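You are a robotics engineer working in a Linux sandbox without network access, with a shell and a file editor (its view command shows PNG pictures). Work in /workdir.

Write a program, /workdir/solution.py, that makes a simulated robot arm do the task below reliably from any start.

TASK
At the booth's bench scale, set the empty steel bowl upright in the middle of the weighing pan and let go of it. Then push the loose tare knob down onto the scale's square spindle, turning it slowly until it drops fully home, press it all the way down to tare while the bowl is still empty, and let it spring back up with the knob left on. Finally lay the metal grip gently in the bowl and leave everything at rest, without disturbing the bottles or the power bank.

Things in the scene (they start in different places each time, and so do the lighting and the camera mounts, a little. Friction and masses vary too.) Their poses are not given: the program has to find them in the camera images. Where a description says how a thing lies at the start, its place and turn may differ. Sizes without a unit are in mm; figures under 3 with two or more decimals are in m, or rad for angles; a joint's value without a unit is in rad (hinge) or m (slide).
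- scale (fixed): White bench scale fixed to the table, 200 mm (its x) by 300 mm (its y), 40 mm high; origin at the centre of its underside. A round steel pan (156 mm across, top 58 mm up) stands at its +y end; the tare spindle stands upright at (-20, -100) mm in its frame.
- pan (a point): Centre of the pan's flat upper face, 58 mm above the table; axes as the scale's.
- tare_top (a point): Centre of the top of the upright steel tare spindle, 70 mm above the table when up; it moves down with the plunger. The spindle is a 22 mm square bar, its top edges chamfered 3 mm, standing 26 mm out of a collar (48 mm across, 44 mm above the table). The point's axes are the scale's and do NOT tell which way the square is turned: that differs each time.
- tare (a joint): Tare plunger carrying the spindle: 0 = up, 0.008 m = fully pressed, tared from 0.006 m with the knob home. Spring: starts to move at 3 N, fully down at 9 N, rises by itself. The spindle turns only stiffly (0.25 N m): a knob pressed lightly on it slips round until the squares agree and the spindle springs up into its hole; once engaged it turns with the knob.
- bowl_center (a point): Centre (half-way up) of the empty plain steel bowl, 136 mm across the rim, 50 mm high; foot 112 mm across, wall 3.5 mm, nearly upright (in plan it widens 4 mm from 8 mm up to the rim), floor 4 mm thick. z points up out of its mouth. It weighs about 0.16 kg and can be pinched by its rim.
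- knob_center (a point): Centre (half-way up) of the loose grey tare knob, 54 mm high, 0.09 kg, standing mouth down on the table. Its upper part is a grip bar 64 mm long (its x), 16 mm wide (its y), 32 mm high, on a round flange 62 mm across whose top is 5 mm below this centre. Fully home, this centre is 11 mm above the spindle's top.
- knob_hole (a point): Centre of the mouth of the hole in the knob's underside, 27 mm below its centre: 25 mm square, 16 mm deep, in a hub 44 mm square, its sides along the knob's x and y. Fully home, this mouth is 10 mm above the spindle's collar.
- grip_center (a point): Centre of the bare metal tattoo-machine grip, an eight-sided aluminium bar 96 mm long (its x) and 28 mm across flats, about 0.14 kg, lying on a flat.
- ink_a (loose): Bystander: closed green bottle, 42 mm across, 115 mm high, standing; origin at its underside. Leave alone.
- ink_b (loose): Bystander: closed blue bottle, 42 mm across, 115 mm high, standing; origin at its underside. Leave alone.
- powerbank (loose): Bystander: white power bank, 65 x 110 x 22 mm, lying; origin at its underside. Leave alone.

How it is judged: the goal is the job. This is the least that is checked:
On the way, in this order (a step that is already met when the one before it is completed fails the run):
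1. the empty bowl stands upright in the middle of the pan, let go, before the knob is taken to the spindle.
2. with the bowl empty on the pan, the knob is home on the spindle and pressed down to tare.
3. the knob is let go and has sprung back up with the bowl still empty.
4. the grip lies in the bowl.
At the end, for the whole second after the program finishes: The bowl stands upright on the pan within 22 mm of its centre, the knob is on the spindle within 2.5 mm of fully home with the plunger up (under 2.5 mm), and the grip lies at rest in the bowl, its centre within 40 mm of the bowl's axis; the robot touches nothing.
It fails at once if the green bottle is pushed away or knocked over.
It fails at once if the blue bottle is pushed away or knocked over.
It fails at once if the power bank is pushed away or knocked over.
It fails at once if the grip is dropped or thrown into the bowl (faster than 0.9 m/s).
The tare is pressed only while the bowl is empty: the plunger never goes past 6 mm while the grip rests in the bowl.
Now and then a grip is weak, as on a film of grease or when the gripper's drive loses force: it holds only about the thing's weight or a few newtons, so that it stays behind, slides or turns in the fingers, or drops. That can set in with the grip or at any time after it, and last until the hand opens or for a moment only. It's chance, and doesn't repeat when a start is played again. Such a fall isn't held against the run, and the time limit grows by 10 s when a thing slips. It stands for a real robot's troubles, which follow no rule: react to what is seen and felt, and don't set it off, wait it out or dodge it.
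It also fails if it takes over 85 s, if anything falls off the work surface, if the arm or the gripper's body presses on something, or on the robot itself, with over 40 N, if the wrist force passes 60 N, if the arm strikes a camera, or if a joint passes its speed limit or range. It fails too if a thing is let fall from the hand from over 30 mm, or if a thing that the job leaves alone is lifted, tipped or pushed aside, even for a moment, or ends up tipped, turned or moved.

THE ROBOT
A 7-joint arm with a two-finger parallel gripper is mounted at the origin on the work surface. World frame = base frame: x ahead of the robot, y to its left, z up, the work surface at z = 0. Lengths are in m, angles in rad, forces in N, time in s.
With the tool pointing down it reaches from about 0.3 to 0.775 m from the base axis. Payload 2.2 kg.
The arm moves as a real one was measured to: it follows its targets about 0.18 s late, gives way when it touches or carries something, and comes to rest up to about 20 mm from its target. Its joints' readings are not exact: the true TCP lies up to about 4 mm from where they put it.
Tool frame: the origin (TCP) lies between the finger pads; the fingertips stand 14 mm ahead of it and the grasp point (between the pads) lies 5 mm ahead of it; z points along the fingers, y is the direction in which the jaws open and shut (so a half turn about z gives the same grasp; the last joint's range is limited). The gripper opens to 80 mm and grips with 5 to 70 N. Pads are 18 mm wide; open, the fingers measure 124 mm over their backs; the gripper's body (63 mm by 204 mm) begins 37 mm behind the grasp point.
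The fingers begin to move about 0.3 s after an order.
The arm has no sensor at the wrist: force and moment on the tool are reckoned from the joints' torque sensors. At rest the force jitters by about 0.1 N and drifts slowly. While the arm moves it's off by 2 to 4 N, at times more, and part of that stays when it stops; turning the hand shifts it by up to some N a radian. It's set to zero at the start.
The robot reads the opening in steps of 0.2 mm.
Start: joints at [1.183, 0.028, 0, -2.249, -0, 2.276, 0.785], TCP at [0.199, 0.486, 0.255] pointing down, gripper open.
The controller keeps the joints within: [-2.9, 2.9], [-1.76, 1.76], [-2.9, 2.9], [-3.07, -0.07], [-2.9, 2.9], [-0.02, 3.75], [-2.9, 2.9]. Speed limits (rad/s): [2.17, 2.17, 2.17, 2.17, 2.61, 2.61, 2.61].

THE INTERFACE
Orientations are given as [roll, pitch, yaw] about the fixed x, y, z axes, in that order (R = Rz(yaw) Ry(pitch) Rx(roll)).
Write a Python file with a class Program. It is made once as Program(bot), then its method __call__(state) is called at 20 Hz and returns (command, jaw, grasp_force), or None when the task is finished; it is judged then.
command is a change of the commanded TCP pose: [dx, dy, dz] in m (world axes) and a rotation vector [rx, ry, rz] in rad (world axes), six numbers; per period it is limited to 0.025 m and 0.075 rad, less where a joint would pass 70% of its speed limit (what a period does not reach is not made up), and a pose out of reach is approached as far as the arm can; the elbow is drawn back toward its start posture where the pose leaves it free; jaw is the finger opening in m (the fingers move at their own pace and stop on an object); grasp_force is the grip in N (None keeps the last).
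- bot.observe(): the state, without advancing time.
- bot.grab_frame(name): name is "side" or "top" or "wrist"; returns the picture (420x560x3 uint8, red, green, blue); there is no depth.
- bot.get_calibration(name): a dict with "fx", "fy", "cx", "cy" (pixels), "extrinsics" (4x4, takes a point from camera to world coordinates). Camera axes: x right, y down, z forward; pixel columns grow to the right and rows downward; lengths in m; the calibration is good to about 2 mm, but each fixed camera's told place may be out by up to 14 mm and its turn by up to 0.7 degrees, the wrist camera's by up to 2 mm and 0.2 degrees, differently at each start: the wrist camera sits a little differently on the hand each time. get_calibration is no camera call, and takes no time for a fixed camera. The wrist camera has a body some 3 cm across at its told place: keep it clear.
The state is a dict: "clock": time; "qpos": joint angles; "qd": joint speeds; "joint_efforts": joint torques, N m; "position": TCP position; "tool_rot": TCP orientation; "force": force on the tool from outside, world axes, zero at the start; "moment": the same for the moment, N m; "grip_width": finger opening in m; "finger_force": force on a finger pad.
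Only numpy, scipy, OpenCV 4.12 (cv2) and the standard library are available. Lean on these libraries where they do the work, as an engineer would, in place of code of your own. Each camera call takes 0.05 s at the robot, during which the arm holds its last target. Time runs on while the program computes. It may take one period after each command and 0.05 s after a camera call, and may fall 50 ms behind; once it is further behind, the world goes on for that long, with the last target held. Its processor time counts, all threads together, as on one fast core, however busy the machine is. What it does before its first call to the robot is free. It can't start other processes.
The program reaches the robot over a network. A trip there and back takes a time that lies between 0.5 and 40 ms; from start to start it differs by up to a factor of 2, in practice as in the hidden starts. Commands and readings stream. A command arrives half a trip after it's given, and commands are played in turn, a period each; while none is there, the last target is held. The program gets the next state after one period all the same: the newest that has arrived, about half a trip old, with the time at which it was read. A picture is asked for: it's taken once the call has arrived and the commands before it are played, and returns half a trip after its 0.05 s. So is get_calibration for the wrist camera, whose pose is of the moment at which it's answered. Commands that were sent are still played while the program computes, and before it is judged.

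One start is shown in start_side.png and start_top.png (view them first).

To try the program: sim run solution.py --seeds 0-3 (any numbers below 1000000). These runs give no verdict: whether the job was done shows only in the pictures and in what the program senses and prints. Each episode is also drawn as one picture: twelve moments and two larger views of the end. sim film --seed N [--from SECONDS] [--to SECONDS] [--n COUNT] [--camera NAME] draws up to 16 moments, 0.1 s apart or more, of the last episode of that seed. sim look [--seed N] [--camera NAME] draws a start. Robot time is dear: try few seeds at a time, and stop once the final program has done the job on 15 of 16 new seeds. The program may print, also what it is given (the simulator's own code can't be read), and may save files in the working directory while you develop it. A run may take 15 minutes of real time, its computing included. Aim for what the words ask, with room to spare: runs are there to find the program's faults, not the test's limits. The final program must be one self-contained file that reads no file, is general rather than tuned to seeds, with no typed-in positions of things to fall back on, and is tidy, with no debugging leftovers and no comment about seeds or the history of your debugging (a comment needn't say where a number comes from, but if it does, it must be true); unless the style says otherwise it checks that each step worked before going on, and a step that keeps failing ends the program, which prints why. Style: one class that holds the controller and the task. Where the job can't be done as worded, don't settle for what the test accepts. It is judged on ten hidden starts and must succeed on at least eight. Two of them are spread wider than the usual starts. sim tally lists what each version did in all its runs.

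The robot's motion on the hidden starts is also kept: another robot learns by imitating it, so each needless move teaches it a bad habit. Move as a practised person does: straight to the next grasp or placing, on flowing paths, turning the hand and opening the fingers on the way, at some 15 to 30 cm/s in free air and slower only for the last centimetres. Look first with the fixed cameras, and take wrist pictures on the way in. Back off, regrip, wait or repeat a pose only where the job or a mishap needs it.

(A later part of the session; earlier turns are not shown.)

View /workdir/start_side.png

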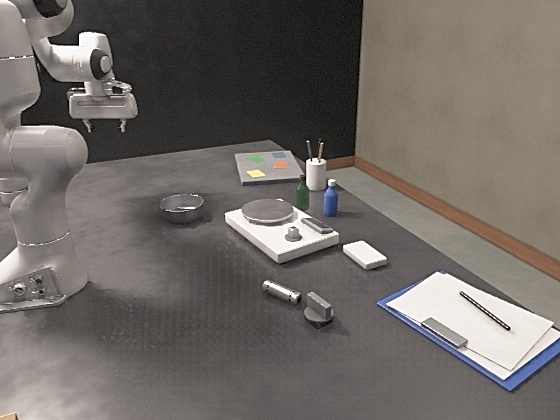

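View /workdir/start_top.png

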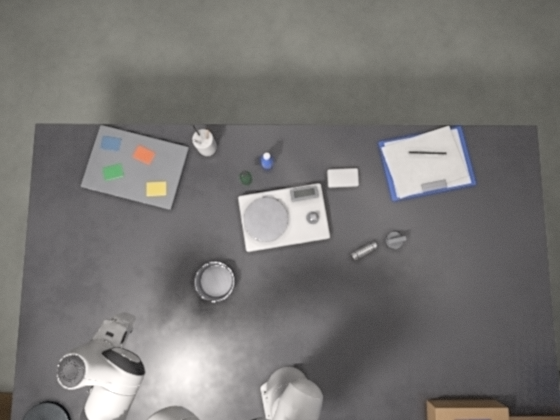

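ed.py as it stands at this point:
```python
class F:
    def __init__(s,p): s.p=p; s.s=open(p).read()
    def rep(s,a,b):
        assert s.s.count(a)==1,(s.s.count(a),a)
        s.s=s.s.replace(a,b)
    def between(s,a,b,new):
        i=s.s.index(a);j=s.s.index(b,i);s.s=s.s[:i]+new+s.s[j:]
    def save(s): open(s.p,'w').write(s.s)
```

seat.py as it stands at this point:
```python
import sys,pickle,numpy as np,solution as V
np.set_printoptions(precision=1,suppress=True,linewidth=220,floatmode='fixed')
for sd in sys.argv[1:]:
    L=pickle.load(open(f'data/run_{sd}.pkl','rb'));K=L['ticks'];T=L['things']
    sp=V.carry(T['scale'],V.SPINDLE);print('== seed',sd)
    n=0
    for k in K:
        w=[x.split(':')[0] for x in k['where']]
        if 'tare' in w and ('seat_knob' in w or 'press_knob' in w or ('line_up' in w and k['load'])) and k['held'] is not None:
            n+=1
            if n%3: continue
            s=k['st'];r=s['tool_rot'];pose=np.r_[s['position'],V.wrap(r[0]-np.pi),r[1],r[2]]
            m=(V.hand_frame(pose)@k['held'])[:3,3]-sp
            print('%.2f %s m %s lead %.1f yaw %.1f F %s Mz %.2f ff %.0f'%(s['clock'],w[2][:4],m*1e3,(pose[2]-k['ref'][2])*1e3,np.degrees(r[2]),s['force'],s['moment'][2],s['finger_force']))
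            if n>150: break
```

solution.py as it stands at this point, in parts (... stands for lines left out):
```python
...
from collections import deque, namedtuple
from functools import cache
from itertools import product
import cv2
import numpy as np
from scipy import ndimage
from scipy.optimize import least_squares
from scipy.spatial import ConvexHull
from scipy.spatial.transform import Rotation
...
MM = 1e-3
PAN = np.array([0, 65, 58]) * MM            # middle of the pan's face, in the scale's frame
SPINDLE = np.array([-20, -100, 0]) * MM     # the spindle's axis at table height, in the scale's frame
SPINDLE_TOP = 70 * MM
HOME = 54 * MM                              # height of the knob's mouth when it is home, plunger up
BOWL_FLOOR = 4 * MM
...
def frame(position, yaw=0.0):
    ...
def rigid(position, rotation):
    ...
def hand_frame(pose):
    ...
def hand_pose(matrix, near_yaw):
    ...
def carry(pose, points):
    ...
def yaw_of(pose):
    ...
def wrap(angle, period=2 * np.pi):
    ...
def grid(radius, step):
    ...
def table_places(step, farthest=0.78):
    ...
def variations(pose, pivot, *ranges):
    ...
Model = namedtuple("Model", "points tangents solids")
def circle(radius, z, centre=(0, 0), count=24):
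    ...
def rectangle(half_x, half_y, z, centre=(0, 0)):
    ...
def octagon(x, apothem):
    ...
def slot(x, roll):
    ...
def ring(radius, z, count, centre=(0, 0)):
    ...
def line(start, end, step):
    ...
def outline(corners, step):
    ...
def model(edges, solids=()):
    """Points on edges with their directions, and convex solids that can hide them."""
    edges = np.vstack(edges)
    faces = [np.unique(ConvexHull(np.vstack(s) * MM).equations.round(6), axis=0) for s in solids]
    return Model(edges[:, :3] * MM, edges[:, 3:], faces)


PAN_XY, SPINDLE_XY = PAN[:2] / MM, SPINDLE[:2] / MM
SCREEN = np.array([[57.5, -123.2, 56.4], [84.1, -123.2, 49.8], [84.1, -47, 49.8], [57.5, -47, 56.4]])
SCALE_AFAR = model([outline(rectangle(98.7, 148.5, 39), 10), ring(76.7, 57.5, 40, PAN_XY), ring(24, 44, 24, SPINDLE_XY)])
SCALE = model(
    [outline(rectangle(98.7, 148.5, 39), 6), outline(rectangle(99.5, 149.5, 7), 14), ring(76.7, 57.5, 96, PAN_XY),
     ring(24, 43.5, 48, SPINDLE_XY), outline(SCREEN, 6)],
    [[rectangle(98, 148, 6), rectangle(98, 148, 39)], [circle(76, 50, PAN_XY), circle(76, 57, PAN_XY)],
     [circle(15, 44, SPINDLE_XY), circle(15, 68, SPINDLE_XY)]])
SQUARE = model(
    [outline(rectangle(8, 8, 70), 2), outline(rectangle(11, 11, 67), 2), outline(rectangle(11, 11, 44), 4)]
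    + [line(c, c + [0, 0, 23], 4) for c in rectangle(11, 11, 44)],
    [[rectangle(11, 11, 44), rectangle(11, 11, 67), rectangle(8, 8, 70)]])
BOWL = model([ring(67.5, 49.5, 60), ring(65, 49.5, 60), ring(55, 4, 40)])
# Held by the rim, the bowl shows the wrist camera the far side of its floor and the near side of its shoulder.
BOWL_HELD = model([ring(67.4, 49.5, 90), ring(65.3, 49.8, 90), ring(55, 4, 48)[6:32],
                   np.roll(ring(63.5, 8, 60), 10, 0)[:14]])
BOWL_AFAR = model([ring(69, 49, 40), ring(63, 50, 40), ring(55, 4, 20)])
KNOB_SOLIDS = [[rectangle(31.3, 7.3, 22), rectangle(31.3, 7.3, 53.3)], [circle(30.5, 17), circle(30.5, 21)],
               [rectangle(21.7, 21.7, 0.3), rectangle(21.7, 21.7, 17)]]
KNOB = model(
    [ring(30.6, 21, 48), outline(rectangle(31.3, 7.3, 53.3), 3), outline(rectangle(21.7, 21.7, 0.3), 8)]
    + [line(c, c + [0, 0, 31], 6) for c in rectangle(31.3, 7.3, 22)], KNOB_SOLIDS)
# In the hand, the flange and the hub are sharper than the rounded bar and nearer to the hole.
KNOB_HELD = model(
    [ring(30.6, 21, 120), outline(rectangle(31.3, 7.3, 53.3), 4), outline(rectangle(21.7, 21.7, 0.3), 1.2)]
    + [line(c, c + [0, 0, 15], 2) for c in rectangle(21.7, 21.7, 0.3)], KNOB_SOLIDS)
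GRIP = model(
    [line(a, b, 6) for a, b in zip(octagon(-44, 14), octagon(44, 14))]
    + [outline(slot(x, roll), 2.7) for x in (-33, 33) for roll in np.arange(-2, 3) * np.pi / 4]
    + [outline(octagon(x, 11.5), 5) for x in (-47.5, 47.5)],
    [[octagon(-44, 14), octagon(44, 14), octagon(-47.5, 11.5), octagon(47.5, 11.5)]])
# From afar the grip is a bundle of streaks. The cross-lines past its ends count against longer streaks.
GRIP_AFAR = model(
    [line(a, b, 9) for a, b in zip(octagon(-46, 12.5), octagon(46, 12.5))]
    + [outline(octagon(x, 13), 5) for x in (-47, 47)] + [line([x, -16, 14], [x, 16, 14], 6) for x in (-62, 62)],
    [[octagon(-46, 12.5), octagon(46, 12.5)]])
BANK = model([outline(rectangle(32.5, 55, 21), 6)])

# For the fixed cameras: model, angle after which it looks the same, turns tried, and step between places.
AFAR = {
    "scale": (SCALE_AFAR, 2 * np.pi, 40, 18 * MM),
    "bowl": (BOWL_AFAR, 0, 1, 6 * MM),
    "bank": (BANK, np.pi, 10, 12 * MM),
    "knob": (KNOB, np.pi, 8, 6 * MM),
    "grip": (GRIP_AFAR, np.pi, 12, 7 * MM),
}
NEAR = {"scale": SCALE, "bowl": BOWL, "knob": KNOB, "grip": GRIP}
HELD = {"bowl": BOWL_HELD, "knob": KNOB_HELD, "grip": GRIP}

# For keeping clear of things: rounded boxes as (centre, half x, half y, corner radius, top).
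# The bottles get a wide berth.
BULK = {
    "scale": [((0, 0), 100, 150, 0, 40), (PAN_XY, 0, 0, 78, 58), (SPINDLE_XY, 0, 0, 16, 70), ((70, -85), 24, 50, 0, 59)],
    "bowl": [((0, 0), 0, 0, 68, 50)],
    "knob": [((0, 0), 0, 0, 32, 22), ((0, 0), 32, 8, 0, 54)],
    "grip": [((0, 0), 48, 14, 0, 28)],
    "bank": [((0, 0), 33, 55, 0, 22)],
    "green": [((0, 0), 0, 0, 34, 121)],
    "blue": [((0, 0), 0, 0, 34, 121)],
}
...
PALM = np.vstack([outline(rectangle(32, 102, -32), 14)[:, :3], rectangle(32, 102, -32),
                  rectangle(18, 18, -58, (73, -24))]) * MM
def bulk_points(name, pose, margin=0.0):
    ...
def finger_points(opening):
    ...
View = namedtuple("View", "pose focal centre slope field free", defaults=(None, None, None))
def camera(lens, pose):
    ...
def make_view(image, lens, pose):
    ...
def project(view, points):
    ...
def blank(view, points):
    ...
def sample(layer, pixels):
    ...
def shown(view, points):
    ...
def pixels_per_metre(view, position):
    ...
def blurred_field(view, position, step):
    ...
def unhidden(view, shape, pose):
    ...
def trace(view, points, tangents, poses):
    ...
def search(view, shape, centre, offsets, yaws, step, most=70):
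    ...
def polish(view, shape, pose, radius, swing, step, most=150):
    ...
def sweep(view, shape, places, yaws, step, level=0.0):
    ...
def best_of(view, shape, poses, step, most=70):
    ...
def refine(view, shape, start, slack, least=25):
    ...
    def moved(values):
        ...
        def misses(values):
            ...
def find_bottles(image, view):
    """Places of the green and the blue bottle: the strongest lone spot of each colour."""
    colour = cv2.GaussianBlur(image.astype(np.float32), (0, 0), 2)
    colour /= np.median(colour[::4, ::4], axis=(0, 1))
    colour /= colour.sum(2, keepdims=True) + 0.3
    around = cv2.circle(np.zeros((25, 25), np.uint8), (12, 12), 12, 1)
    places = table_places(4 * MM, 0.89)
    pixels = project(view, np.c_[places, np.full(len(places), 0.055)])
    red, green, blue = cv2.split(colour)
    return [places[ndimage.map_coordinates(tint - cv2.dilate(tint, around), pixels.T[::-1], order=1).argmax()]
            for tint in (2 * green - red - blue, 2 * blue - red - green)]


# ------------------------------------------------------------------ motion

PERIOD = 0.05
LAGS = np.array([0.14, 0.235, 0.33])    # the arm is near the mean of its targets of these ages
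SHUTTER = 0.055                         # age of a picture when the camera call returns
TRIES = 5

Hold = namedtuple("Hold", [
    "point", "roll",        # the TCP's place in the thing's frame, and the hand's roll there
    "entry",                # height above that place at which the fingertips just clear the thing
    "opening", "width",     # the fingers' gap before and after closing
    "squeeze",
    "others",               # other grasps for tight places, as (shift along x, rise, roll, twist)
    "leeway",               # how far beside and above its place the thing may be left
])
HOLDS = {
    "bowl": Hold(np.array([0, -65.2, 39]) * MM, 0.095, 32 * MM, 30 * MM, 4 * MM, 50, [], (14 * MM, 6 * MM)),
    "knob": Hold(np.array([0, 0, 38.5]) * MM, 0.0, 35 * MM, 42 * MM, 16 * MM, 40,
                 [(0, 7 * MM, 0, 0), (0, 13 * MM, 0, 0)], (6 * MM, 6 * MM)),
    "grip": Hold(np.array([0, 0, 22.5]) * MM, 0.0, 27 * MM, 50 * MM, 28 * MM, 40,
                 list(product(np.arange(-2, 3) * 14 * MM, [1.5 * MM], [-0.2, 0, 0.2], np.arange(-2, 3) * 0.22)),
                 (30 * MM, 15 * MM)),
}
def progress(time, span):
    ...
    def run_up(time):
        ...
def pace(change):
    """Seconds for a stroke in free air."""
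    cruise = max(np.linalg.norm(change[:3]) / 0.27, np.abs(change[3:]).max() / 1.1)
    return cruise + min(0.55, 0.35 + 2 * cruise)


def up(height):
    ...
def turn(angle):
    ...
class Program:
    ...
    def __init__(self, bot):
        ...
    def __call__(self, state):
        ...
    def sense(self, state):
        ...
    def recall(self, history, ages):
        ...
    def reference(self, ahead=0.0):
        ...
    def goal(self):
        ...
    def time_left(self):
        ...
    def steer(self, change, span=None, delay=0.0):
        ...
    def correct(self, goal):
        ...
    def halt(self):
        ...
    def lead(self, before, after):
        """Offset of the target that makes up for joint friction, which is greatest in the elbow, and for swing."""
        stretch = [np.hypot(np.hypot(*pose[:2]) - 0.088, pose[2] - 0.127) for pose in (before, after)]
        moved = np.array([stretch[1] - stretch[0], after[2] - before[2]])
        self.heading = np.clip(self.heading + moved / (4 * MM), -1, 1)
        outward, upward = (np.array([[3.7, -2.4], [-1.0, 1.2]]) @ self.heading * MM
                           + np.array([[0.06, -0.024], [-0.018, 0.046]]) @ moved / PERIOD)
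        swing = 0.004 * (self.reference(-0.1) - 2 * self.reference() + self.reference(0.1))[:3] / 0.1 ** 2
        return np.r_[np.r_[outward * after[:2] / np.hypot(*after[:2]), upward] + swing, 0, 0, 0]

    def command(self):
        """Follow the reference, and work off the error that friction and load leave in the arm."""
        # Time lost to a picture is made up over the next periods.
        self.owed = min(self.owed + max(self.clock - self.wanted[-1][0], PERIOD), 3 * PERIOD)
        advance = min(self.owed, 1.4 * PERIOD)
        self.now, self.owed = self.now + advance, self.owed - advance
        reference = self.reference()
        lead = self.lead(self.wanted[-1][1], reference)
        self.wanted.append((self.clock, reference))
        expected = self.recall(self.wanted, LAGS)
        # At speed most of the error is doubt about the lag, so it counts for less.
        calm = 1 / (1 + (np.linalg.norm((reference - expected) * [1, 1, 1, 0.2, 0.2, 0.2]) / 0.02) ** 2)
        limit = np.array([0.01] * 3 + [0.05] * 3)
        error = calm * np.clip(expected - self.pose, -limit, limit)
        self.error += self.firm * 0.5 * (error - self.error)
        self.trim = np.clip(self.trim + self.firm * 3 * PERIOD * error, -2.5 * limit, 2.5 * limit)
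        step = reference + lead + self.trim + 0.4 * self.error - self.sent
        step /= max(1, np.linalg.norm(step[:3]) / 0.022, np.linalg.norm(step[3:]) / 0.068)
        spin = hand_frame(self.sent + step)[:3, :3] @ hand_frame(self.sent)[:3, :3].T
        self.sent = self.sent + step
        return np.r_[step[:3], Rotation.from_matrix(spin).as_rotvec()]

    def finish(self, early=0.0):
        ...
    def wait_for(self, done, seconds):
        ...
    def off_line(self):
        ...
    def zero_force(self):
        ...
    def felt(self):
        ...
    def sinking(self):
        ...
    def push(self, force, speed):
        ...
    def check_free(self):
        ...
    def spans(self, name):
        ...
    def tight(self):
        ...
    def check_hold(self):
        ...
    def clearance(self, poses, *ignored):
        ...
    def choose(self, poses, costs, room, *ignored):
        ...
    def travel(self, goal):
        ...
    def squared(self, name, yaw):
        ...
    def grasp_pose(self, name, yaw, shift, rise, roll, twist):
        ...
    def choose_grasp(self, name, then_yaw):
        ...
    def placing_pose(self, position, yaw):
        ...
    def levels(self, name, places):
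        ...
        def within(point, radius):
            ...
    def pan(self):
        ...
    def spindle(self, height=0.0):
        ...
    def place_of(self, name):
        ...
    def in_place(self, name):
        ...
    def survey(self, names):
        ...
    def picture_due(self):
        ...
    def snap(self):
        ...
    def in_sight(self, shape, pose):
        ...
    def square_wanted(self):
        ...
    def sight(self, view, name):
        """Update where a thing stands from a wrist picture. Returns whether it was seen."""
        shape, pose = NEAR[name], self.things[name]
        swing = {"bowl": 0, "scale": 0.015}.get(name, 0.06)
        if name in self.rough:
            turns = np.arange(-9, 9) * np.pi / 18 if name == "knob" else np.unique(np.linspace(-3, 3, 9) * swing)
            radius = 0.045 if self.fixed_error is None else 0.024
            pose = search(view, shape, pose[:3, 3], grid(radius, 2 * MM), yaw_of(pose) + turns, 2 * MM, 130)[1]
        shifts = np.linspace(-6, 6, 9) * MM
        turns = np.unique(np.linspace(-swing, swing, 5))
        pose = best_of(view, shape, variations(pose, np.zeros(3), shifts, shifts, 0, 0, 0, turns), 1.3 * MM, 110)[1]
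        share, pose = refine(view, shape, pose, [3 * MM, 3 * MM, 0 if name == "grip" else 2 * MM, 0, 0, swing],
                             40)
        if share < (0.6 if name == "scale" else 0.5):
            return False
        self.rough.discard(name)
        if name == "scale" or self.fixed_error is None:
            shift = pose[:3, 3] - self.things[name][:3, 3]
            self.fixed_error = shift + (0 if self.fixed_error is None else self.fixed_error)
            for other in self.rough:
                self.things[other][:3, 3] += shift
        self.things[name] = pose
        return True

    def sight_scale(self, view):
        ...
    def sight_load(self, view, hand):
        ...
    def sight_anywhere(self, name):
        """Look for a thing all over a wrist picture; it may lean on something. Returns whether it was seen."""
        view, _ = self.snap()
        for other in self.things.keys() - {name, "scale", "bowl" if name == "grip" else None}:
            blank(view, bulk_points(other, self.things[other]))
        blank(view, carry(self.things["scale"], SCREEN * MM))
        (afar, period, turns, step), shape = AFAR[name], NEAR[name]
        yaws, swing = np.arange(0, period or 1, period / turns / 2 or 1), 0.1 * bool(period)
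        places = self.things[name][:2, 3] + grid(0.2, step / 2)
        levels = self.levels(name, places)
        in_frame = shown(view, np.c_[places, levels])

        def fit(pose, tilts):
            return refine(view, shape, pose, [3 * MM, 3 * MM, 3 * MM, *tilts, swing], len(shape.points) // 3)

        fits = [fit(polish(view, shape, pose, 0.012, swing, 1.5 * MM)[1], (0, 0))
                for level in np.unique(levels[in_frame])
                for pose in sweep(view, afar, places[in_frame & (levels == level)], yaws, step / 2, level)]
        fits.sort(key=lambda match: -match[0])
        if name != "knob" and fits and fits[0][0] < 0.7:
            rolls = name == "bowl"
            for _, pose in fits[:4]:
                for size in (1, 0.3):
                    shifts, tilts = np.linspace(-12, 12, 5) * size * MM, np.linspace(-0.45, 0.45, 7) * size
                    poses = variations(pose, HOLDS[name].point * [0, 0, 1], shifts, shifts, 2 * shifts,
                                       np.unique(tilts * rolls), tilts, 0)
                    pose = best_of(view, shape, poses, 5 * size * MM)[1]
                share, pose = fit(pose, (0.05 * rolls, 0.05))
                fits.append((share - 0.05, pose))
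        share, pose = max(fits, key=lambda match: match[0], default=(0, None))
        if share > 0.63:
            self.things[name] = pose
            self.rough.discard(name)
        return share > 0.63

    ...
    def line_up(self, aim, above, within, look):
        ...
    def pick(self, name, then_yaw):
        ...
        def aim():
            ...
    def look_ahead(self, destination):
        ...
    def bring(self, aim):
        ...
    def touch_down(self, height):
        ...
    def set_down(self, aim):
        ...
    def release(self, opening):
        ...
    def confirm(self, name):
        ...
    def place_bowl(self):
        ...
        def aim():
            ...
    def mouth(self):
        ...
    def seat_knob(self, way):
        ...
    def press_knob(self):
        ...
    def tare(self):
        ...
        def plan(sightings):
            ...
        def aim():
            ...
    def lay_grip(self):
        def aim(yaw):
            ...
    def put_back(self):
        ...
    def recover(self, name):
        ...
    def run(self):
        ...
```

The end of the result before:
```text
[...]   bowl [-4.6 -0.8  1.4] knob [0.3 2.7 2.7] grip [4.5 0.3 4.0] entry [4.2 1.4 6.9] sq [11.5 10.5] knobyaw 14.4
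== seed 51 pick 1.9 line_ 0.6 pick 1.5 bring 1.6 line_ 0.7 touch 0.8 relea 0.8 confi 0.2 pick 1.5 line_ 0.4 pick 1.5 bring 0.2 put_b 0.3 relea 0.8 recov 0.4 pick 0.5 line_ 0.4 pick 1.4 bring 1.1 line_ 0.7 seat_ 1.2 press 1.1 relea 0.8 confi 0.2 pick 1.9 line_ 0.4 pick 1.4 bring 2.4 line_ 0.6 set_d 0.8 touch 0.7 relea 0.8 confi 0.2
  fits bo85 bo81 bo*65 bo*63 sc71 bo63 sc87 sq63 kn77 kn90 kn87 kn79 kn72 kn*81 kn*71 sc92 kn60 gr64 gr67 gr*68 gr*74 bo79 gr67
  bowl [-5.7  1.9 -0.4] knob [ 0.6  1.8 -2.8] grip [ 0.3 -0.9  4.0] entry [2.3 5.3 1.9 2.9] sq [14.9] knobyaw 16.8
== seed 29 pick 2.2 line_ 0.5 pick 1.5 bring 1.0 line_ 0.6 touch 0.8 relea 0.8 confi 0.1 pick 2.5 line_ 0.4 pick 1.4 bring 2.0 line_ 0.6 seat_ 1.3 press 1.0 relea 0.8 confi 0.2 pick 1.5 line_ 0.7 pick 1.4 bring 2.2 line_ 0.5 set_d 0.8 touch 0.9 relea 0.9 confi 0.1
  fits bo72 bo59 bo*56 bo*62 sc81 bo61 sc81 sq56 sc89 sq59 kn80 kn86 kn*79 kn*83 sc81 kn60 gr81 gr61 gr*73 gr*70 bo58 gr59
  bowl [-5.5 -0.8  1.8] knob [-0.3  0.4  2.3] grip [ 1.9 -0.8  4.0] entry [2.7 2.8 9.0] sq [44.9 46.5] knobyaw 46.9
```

```bash
cd /workdir && python3 show.py 47 p > /dev/null; cat > path.py <<'E'
import sys,pickle,numpy as np,cv2
S=sys.argv[1:];H=300;W=1800;im=np.full((H*len(S),W,3),255,np.uint8)
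for r,sd in enumerate(S):
    K=pickle.load(open(f'data/run_{sd}.pkl','rb'))['ticks'];t=np.array([k['st']['clock'] for k in K]);P=np.array([k['st']['position'] for k in K])
    v=np.linalg.norm(np.gradient(P,t,axis=0),axis=1);y=np.unwrap([k['st']['tool_rot'][2] for k in K]);w=np.array([k['st']['grip_width'] for k in K]);F=np.array([k['st']['force'][2] for k in K])
    for g in (0,.1,.2,.3): cv2.line(im,(0,int(r*H+H-10-g*800)),(W,int(r*H+H-10-g*800)),(220,220,220))
    for g in range(0,33,2): cv2.putText(im,str(g),(g*55,r*H+15),0,.4,(0,0,0))
    for a,c in((v,(0,0,255)),(P[:,2],(255,0,0)),(y*.06+.17,(0,150,0)),(w,(0,0,0)),(F*.005+.03,(200,0,200))):
        cv2.polylines(im,[np.c_[t*55,r*H+H-10-a*800].astype(np.int32)],False,c,1,cv2.LINE_AA)
cv2.imwrite('pics/p.png',im)
E
python3 path.py 47 30 46 29
```

View /workdir/pics/w.png

View /workdir/pics/p.png

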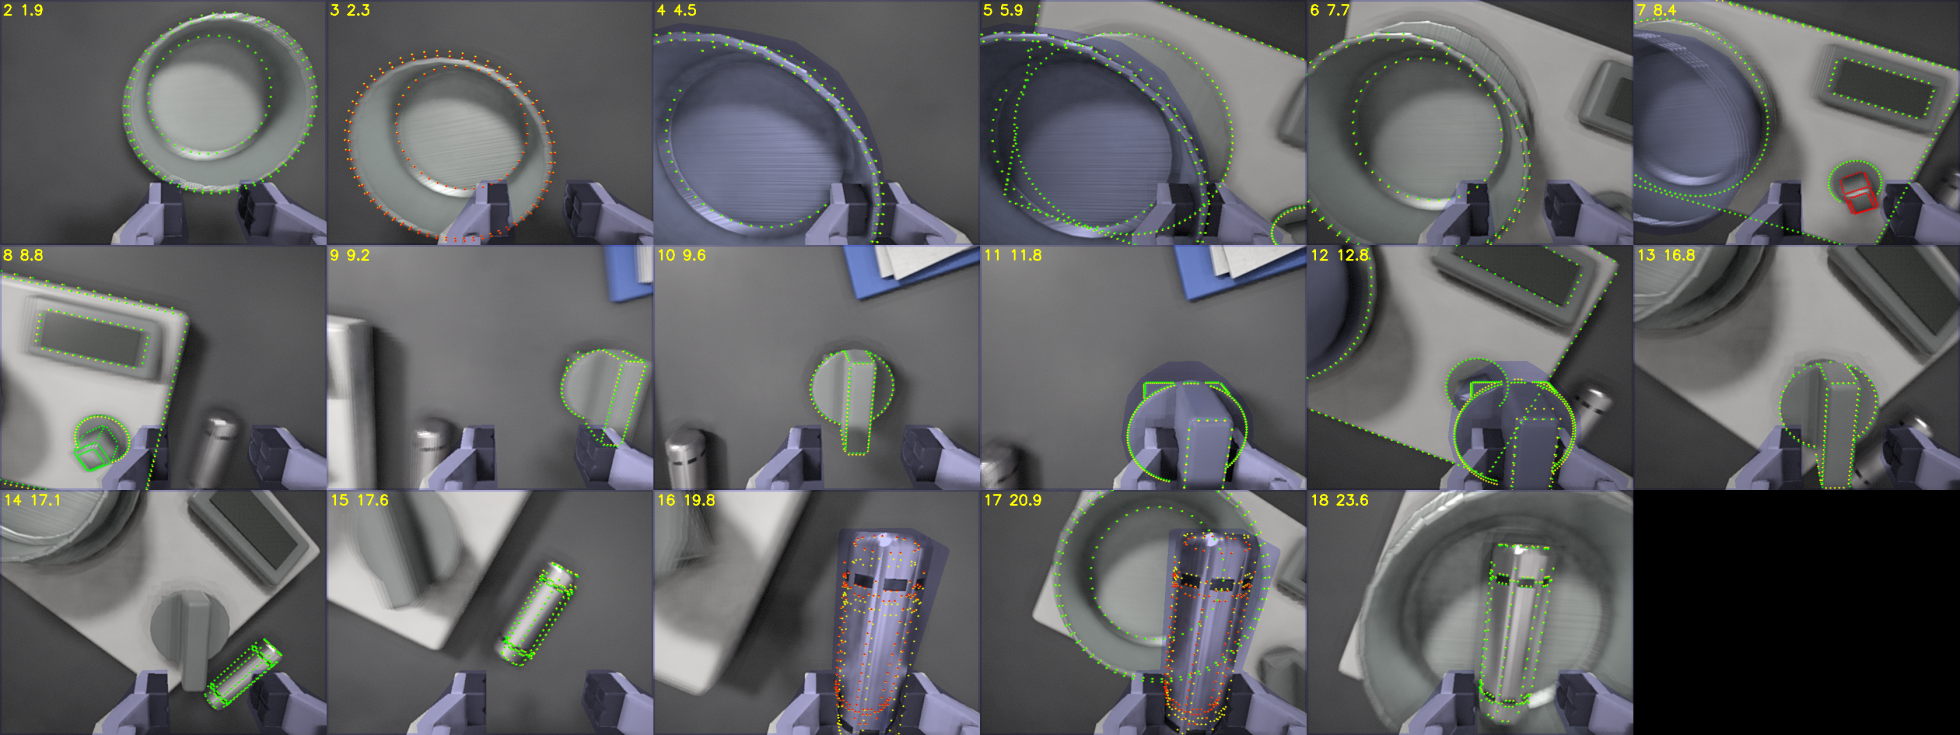

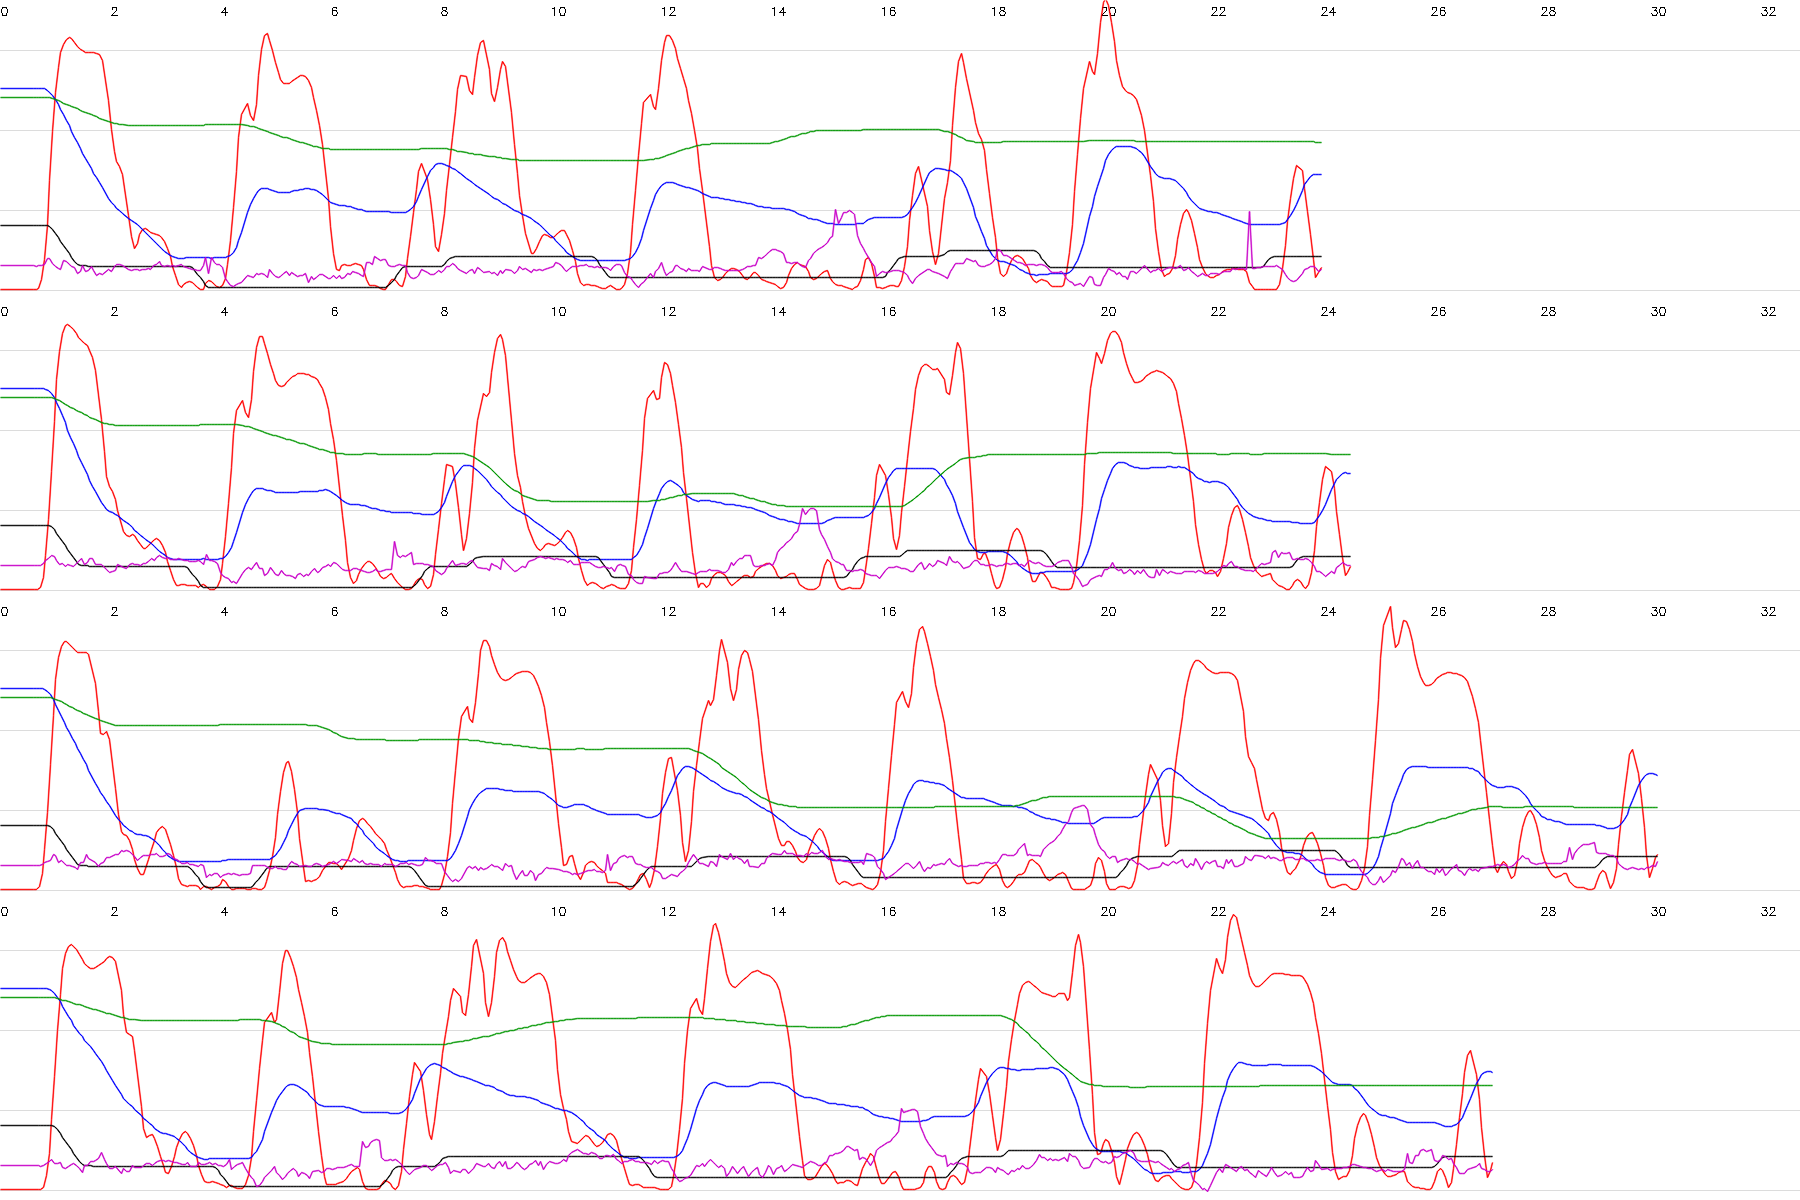

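```bash
cd /workdir && python3 - <<'E'
from ed import F
f=F('ctl.py')
f.rep("/ 0.27, np.abs(change[3:]).max() / 1.1)","/ 0.235, np.abs(change[3:]).max() / 1.1)")
f.rep("advance = min(self.owed, 1.4 * PERIOD)","advance = min(self.owed, 1.25 * PERIOD)")
f.rep('''        share, pose = refine(view, shape, pose, [3 * MM, 3 * MM, 0 if name == "grip" else 2 * MM, 0, 0, swing],
                             40)
        if share < (0.6 if name == "scale" else 0.5):
''','''        slack = [3 * MM, 3 * MM, 0 if name == "grip" else 2 * MM, 0, 0, swing]
        share, pose = refine(view, shape, pose, slack, 40)
        if share < SEEN[name]:
''')
f.rep("[], (14 * MM, 6 * MM))","[], (16 * MM, 6 * MM))")
f.save()
f=F('vis.py')
f.rep('''HELD = {"bowl": BOWL_HELD, "knob": KNOB_HELD, "grip": GRIP}
''','''HELD = {"bowl": BOWL_HELD, "knob": KNOB_HELD, "grip": GRIP}
# Share of a model's points that must lie on edges for the wrist camera to have seen the thing.
SEEN = {"scale": 0.58, "bowl": 0.42, "knob": 0.5, "grip": 0.46}
''')
f.rep('''# For the fixed cameras: model, angle''','''# For a wide search: model, angle''')
f.rep('''NEAR = {"scale"''','''# For the wrist camera: things that stand, and things in the hand.
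NEAR = {"scale"''')
f.save()
E
cat vis.py ctl.py > solution.py; awk 'length>120{print FILENAME": "FNR": "length}' vis.py ctl.py; python3 -m pyflakes solution.py 2>&1 | head; sed -n '/# ---------------------------------------------------------------- skills/,$p' ctl.py
```

```text
vis.py: 140: 121
vis.py: 193: 121
    # ---------------------------------------------------------------- skills

    def line_up(self, aim, above, within, look):
        """Sink to a height above aim() until the hand is in line with it. Returns whether a last look saw it."""
        self.steer(aim() + up(above) - self.goal())
        seen, end = False, self.clock + 1.8
        while self.time_left() > 0.45 or (not seen or self.off_line() > within) and self.clock < end:
            self.check_hold()
            self.check_free()
            if not seen and np.hypot(*(self.pose - self.goal())[:2]) < 4 * within and self.picture_due():
                seen = look()
                self.correct(aim() + up(above))
            yield
        return seen

    def pick(self, name, then_yaw):
        """Reach for a thing, looking on the way in, and close on it."""
        hold = HOLDS[name]
        self.jaw, self.squeeze = hold.opening, hold.squeeze
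        grasp = self.choose_grasp(name, then_yaw)

        def aim():
            return self.grasp_pose(name, *grasp)

        hover = up(0.06)
        self.travel(aim() + hover)
        seen = False
        while not seen or self.time_left() > 0.6:
            self.check_free()
            if self.time_left() < -0.8:
                raise RuntimeError(f"the {name} is not where it was expected")
            if self.picture_due():
                spindle = name == "knob" and self.square_wanted()
                target = not seen and (self.in_sight(NEAR[name], self.things[name]) > 0.85 or self.time_left() < 0.3)
                if spindle or target:
                    view, _ = self.snap()
                    if spindle:
                        self.sight_scale(view)
                    if target and self.sight(view, name):
                        seen = True
                        self.correct(aim() + hover)
            yield
        if not (yield from self.line_up(aim, hold.entry, 6 * MM, lambda: self.sight(self.snap()[0], name))):
            raise RuntimeError(f"the {name} is not seen under the hand")
        self.steer(up(-hold.entry), 0.85)
        while self.time_left() > 0.05:
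            self.check_free()
            yield
        self.jaw = 0.0
        yield from self.wait_for(lambda: self.width < hold.width + 6 * MM or self.pinch > 5, 1.2)
        self.firm[:] = 0
        held = yield from self.wait_for(lambda: self.tight() and self.spans(name), 0.4)
        self.firm[:] = 1
        if not held:
            raise RuntimeError(f"the fingers have no firm hold on the {name}")
        # Closing centres the thing between the pads and squares it to them.
        along, _, height = carry(np.linalg.inv(self.squared(name, self.pose[5])), self.pose[:3])
        self.held = np.linalg.inv(hand_frame(np.array([along, hold.point[1], height, hold.roll, 0, 0])))
        self.load, self.picked_at = name, self.pose.copy()

    def look_ahead(self, destination):
        """Take a picture of the load and of where it is going. Returns whether that was seen."""
        view, hand = self.snap()
        self.check_hold()
        self.sight_load(view, hand)
        return self.sight_scale(view) if destination == "scale" else destination and self.sight(view, destination)

    def bring(self, aim):
        """Carry the load to the pose that aim() gives. Look how it sits once it is lifted, and if it feels loose."""
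        self.travel(aim())
        unsure, lifted = True, self.clock + 0.55
        while self.time_left() > 0.55:
            self.check_hold()
            self.check_free()
            unsure = unsure or not self.tight()
            if self.clock > lifted and self.picture_due():
                spindle = self.load == "knob" and not self.square and self.square_wanted()
                if unsure or spindle:
                    self.look_ahead("scale" if spindle else None)
                    self.correct(aim())
                    unsure = False
            yield

    def touch_down(self, height):
        """Feel the way down until the load rests, which it should with the hand at this height."""
        self.zero_force()
        end = self.clock + 2.5
        while self.pose[2] > height - 0.008 and self.clock < end:
            felt = self.push(8, 0.025)
            if felt > 6 or self.pose[2] < height + 3 * MM and (felt > 2.5 or self.sinking() < 0.003):
                return
            yield

    def set_down(self, aim):
        """Lower the load to the pose that aim() gives, the last centimetre by feel."""
        fall = aim() + up(0.01) - self.goal()
        self.steer(fall, pace(fall) + 4 * abs(fall[2]))
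        while self.pose[2] > aim()[2] + 0.022:
            self.check_hold()
            self.check_free()
            if self.time_left() < 0:
                break
            yield
        yield from self.touch_down(aim()[2])

    def release(self, opening):
        """Open the fingers and start to draw them up."""
        self.jaw, self.firm[:] = opening, 0
        if not (yield from self.wait_for(lambda: self.width > HOLDS[self.load].width + 3 * MM, 1.2)):
            raise RuntimeError("the fingers do not open")
        self.load = None
        self.steer(up(self.pose[2] + 0.06 - self.goal()[2]))
        yield from self.finish(0.4)
        self.firm[:] = 1

    def confirm(self, name):
        """On the way up, check that the thing just let go is where it belongs."""
        self.things[name] = frame(self.place_of(name), self.pose[5])
        yield from self.finish(0.25)
        for _ in range(3):
            if self.sight(self.snap()[0], name):
                if self.in_place(name):
                    return
                break
            self.rough.add(name)
            yield from self.wait_for(self.picture_due, 1)
        raise RuntimeError(f"the {name} is not in its place")

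    # ------------------------------------------------------------------ task

    def place_bowl(self):
        outward = np.arctan2(*self.pan()[1::-1])
        yield from self.pick("bowl", outward)
        yaws = np.arange(-2, 2, 0.1)
        poses = [self.placing_pose(self.pan(), yaw) for yaw in yaws]
        yaw = yaws[self.choose(poses, (yaws - outward) ** 2, 0.015, "scale")]

        def aim():
            return self.placing_pose(self.pan(), yaw)

        yield from self.bring(lambda: aim() + up(0.028))
        yield from self.line_up(aim, 0.013, 5 * MM, lambda: self.look_ahead("scale"))
        yield from self.touch_down(aim()[2])
        yield from self.release(HOLDS["bowl"].opening)
        yield from self.confirm("bowl")

    def mouth(self):
        """Where the held knob's mouth is, from the spindle's foot."""
        return (hand_frame(self.pose) @ self.held)[:3, 3] - self.spindle()

    def seat_knob(self, way):
        """Push the knob lightly onto the spindle, turning it slowly, until it drops."""
        touched = self.clock
        while (height := self.mouth()[2]) > HOME + 2 * MM:
            self.check_hold()
            if self.clock > touched + 8:
                return False
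            if height > SPINDLE_TOP + 1.5 * MM:
                self.zero_force()
            else:
                # A short turn back now and then frees a knob that has caught half-way down.
                onward = (self.clock - touched) % 3 < 2.5
                self.base = self.base + turn((way if onward else -way) * 0.32 * PERIOD)
            self.firm[:] = height > SPINDLE_TOP - 4 * MM
            self.push(5, 0.028)
            yield
        return True

    def press_knob(self):
        """Press the plunger to its stop, then ease it back up."""
        end = self.clock + 3
        while self.push(20, 0.045) < 13 or self.sinking() > 0.004:
            if self.clock > end:
                break
            yield
        felt, depth = self.felt(), HOME - self.mouth()[2]
        self.steer(up(self.pose[2] + 5 * MM - self.goal()[2]), 0.45)
        yield from self.finish(0.05)
        return felt > 10 and depth > 4 * MM

    def tare(self):
        yield from self.pick("knob", 0.0)
        start = self.pose[5]

        @cache
        def plan(sightings):
            """The yaw at which the squares agree, and the way round in which the hand gets there."""
            yaws = np.angle(sum(sightings)) / 4 + np.arange(-4, 5) * np.pi / 2
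            poses = [self.placing_pose(self.spindle(HOME - 8 * MM), yaw) for yaw in yaws]
            yaw = yaws[self.choose(poses, np.abs(yaws - start) + 0.6 * np.abs(yaws), 0.006, "scale")]
            return yaw, np.copysign(1, yaw - start)

        def aim():
            """The knob arrives a little short of that yaw, to be turned into it."""
            yaw, way = plan(tuple(self.square))
            return self.placing_pose(self.spindle(SPINDLE_TOP), yaw - way * 0.25)

        hover = up(0.024)
        yield from self.bring(lambda: aim() + hover)
        for attempt in range(2):
            yield from self.line_up(aim, 11 * MM, 3.5 * MM, lambda: self.look_ahead("scale"))
            self.zero_force()
            if (yield from self.seat_knob(plan(tuple(self.square))[1])) and (yield from self.press_knob()):
                break
            self.steer(up((aim() + hover - self.goal())[2]))
            yield from self.finish(0.1)
            self.firm[:] = 1
            if attempt == 1 or not self.tight():
                raise RuntimeError("the knob does not go onto the spindle")
            self.steer(aim() + hover - self.goal())
            yield from self.finish(0.3)
        self.tared = True
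        yield from self.release(HOLDS["knob"].opening)
        yield from self.confirm("knob")

    def lay_grip(self):
        def aim(yaw):
            return self.placing_pose(self.place_of("grip"), yaw)

        yield from self.pick("grip", 0.0)
        yaws = np.arange(-2, 2, 0.05)
        costs = np.abs(yaws - self.pose[5]) + 0.3 * np.abs(yaws)
        yaw = yaws[self.choose([aim(yaw) for yaw in yaws], costs, 0.015, "bowl", "scale")]
        yield from self.bring(lambda: aim(yaw) + up(0.072))
        yield from self.line_up(lambda: aim(yaw), 0.053, 6 * MM, lambda: self.look_ahead("bowl"))
        yield from self.set_down(lambda: aim(yaw))
        yield from self.release(42 * MM)
        yield from self.confirm("grip")

    def put_back(self):
        """Return a load that is still between the fingers to where it was picked, unless it falls first."""
        self.travel(self.picked_at + up(0.025 if self.tight() else 0.003))
        while self.time_left() > 0.1:
            if self.pinch < 1:
                self.halt()
                return
            yield
        yield from self.touch_down(self.picked_at[2])
        yield from self.release(HOLDS[self.load].opening)

    def recover(self, name):
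        """After a mishap, empty the hand and find the thing again, looking ever wider."""
        self.halt()
        self.firm[:] = 1
        if self.load and (yield from self.wait_for(lambda: self.pinch > 1, 0.3)):
            yield from self.put_back()
        self.jaw = HOLDS[name].opening
        self.rough.add(name)
        if self.load:
            place = (hand_frame(self.recall(self.poses, 0.25)) @ self.held)[:2, 3]
            self.things[name] = frame([*place, self.levels(name, place[None])[0]], self.pose[5])
            self.load = None
        else:
            yield from self.wait_for(lambda: self.pinch < 1, 0.6)
            self.steer(up(max(self.things[name][2, 3] + 0.1 - self.goal()[2], 0)))
            yield from self.finish()
            if self.sight(self.snap()[0], name):
                return
        lookout = np.array([0, 0, 0.27, 0, 0, self.pose[5]])
        eye = hand_frame(lookout) @ self.mount
        lookout[:2] = self.things[name][:2, 3] - carry(eye, [0, -0.03, 0.32])[:2]
        lookout[:2] *= min(1, 0.7 / np.hypot(*lookout[:2]))
        self.travel(lookout)
        yield from self.finish(-0.3)
        if not self.sight_anywhere(name):
            self.travel(self.rest_pose)
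            yield from self.finish()
            self.survey([name])

    def run(self):
        self.survey(AFAR)
        steps = {"bowl": self.place_bowl, "knob": self.tare, "grip": self.lay_grip}
        tries, mishap = dict.fromkeys(steps, 0), None
        while name := mishap or next((name for name in steps if not self.in_place(name)), None):
            tries[name] += 1
            if tries[name] > TRIES:
                raise RuntimeError(f"the step with the {name} keeps failing")
            try:
                if mishap:
                    yield from self.recover(name)
                mishap = None
                if not self.in_place(name):
                    yield from steps[name]()
            except RuntimeError as reason:
                print(f"At {self.clock:.1f} s {reason}.")
                mishap = name
        yield from self.finish(-0.2)
        print("Done.")
```

```bash
cd /workdir && python3 - <<'E'
from ed import F
f=F('ctl.py')
f.rep('''        return self.sight_scale(view) if destination == "scale" else destination and self.sight(view, destination)
''','''        if destination == "scale":
            return self.sight_scale(view)
        return destination == "bowl" and self.sight(view, "bowl")
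''')
f.rep("np.arange(0, period or 1, period / turns / 2 or 1), 0.1 * bool(period)","np.arange(2 * turns if period else 1) * period / (2 * turns), 0.1 if period else 0")
f.rep("        stretch = [np.hypot","        # The elbow moves as this distance from shoulder to wrist changes.\n        stretch = [np.hypot")
f.rep("        touched = self.clock\n","        start = self.clock\n")
f.rep("self.clock > touched + 8","self.clock > start + 8")
f.rep("(self.clock - touched) % 3","(self.clock - start) % 3")
f.rep('''        """Press the plunger to its stop, then ease it back up."""''','''        """Press the plunger to its stop, then ease it back up. Only a knob that is home gets that deep."""''')
f.rep('''        lookout = np.array([0, 0, 0.27, 0, 0, self.pose[5]])
''','''        # From high up, the wrist camera is centred on where the thing should have come down.
        lookout = np.array([0, 0, 0.27, 0, 0, self.pose[5]])
''')
f.rep('''    def run(self):
''','''    def run(self):
        """Do the first step whose thing is not in its place, until all are."""
''')
f.save()
f=F('vis.py')
f.rep('''SCALE_AFAR = model([outline(rectangle(98.7, 148.5, 39), 10), ring(76.7, 57.5, 40, PAN_XY), ring(24, 44, 24, SPINDLE_XY)])''','''SCALE_AFAR = model(
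    [outline(rectangle(98.7, 148.5, 39), 10), ring(76.7, 57.5, 40, PAN_XY), ring(24, 44, 24, SPINDLE_XY)])''')
f.rep('''(SPINDLE_XY, 0, 0, 16, 70), ((70, -85)''','''(SPINDLE_XY, 0, 0, 16, 70),
              ((70, -85)''')
f.save()
E
cat vis.py ctl.py > solution.py; awk 'length>120{print FILENAME": "FNR": "length}' solution.py; python3 - <<'E'
import re,ast
s=open('/workdir/solution.py').read();t=ast.parse(s)
names=[n.name for n in ast.walk(t) if isinstance(n,ast.FunctionDef)]+re.findall(r'^([A-Z_]+) =',s,re.M)+re.findall(r'self\.(\w+)',s)+['product','cache','deque','ndimage']
print({n for n in names if len(re.findall(r'\b'+n+r'\b',s))<2},len(s.splitlines()))
E
sim run solution.py --seeds 1000-1007
```

```text
{'__init__', '__call__'} 1184
seed 1000: ran (30.07 s, 0.46 s of it while the program computed)
  peaks (forces smoothed over 0.04 s; joint_speed as a share of its limit): {'wrist_N': 15.53, 'joint_speed': 0.52}
  printed:
    At 4.0 s the hold on the bowl is weak.
    Done.
seed 1001: ran (27.8 s, 0.82 s of it while the program computed)
  peaks (forces smoothed over 0.04 s; joint_speed as a share of its limit): {'wrist_N': 11.81, 'joint_speed': 0.39}
  printed:
    Done.
seed 1002: ran (27.98 s, 0.58 s of it while the program computed)
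  peaks (forces smoothed over 0.04 s; joint_speed as a share of its limit): {'wrist_N': 19.67, 'joint_speed': 0.43}
  printed:
    Done.
seed 1003: ran (27.17 s, 0.42 s of it while the program computed)
  peaks (forces smoothed over 0.04 s; joint_speed as a share of its limit): {'wrist_N': 17.49, 'joint_speed': 0.32}
  printed:
    Done.
seed 1004: ran (31.67 s, 0.36 s of it while the program computed)
  peaks (forces smoothed over 0.04 s; joint_speed as a share of its limit): {'wrist_N': 14.37, 'joint_speed': 0.42}
  printed:
    At 20.4 s the hold on the grip is weak.
    Done.
seed 1005: ran (27.47 s, 0.45 s of it while the program computed)
  peaks (forces smoothed over 0.04 s; joint_speed as a share of its limit): {'wrist_N': 12.73, 'joint_speed': 0.3}
  printed:
    Done.
seed 1006: ran (26.89 s, 0.4 s of it while the program computed)
  peaks (forces smoothed over 0.04 s; joint_speed as a share of its limit): {'wrist_N': 20.71, 'joint_speed': 0.48}
  printed:
    Done.
seed 1007: ran (27.16 s, 0.41 s of it while the program computed)
  peaks (forces smoothed over 0.04 s; joint_speed as a share of its limit): {'wrist_N': 15.16, 'joint_speed': 0.31}
  printed:
    Done.
seed 1000 drawn, picture: /workdir/pics/film_106_1000.png
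seed 1001 drawn, picture: /workdir/pics/film_106_1001.png
seed 1002 drawn, picture: /workdir/pics/film_106_1002.png
seed 1003 drawn, picture: /workdir/pics/film_106_1003.png
seed 1004 drawn, picture: /workdir/pics/film_106_1004.png
seed 1005 drawn, picture: /workdir/pics/film_106_1005.png
seed 1006 drawn, picture: /workdir/pics/film_106_1006.png
seed 1007 drawn, picture: /workdir/pics/film_106_1007.png
8 run
```

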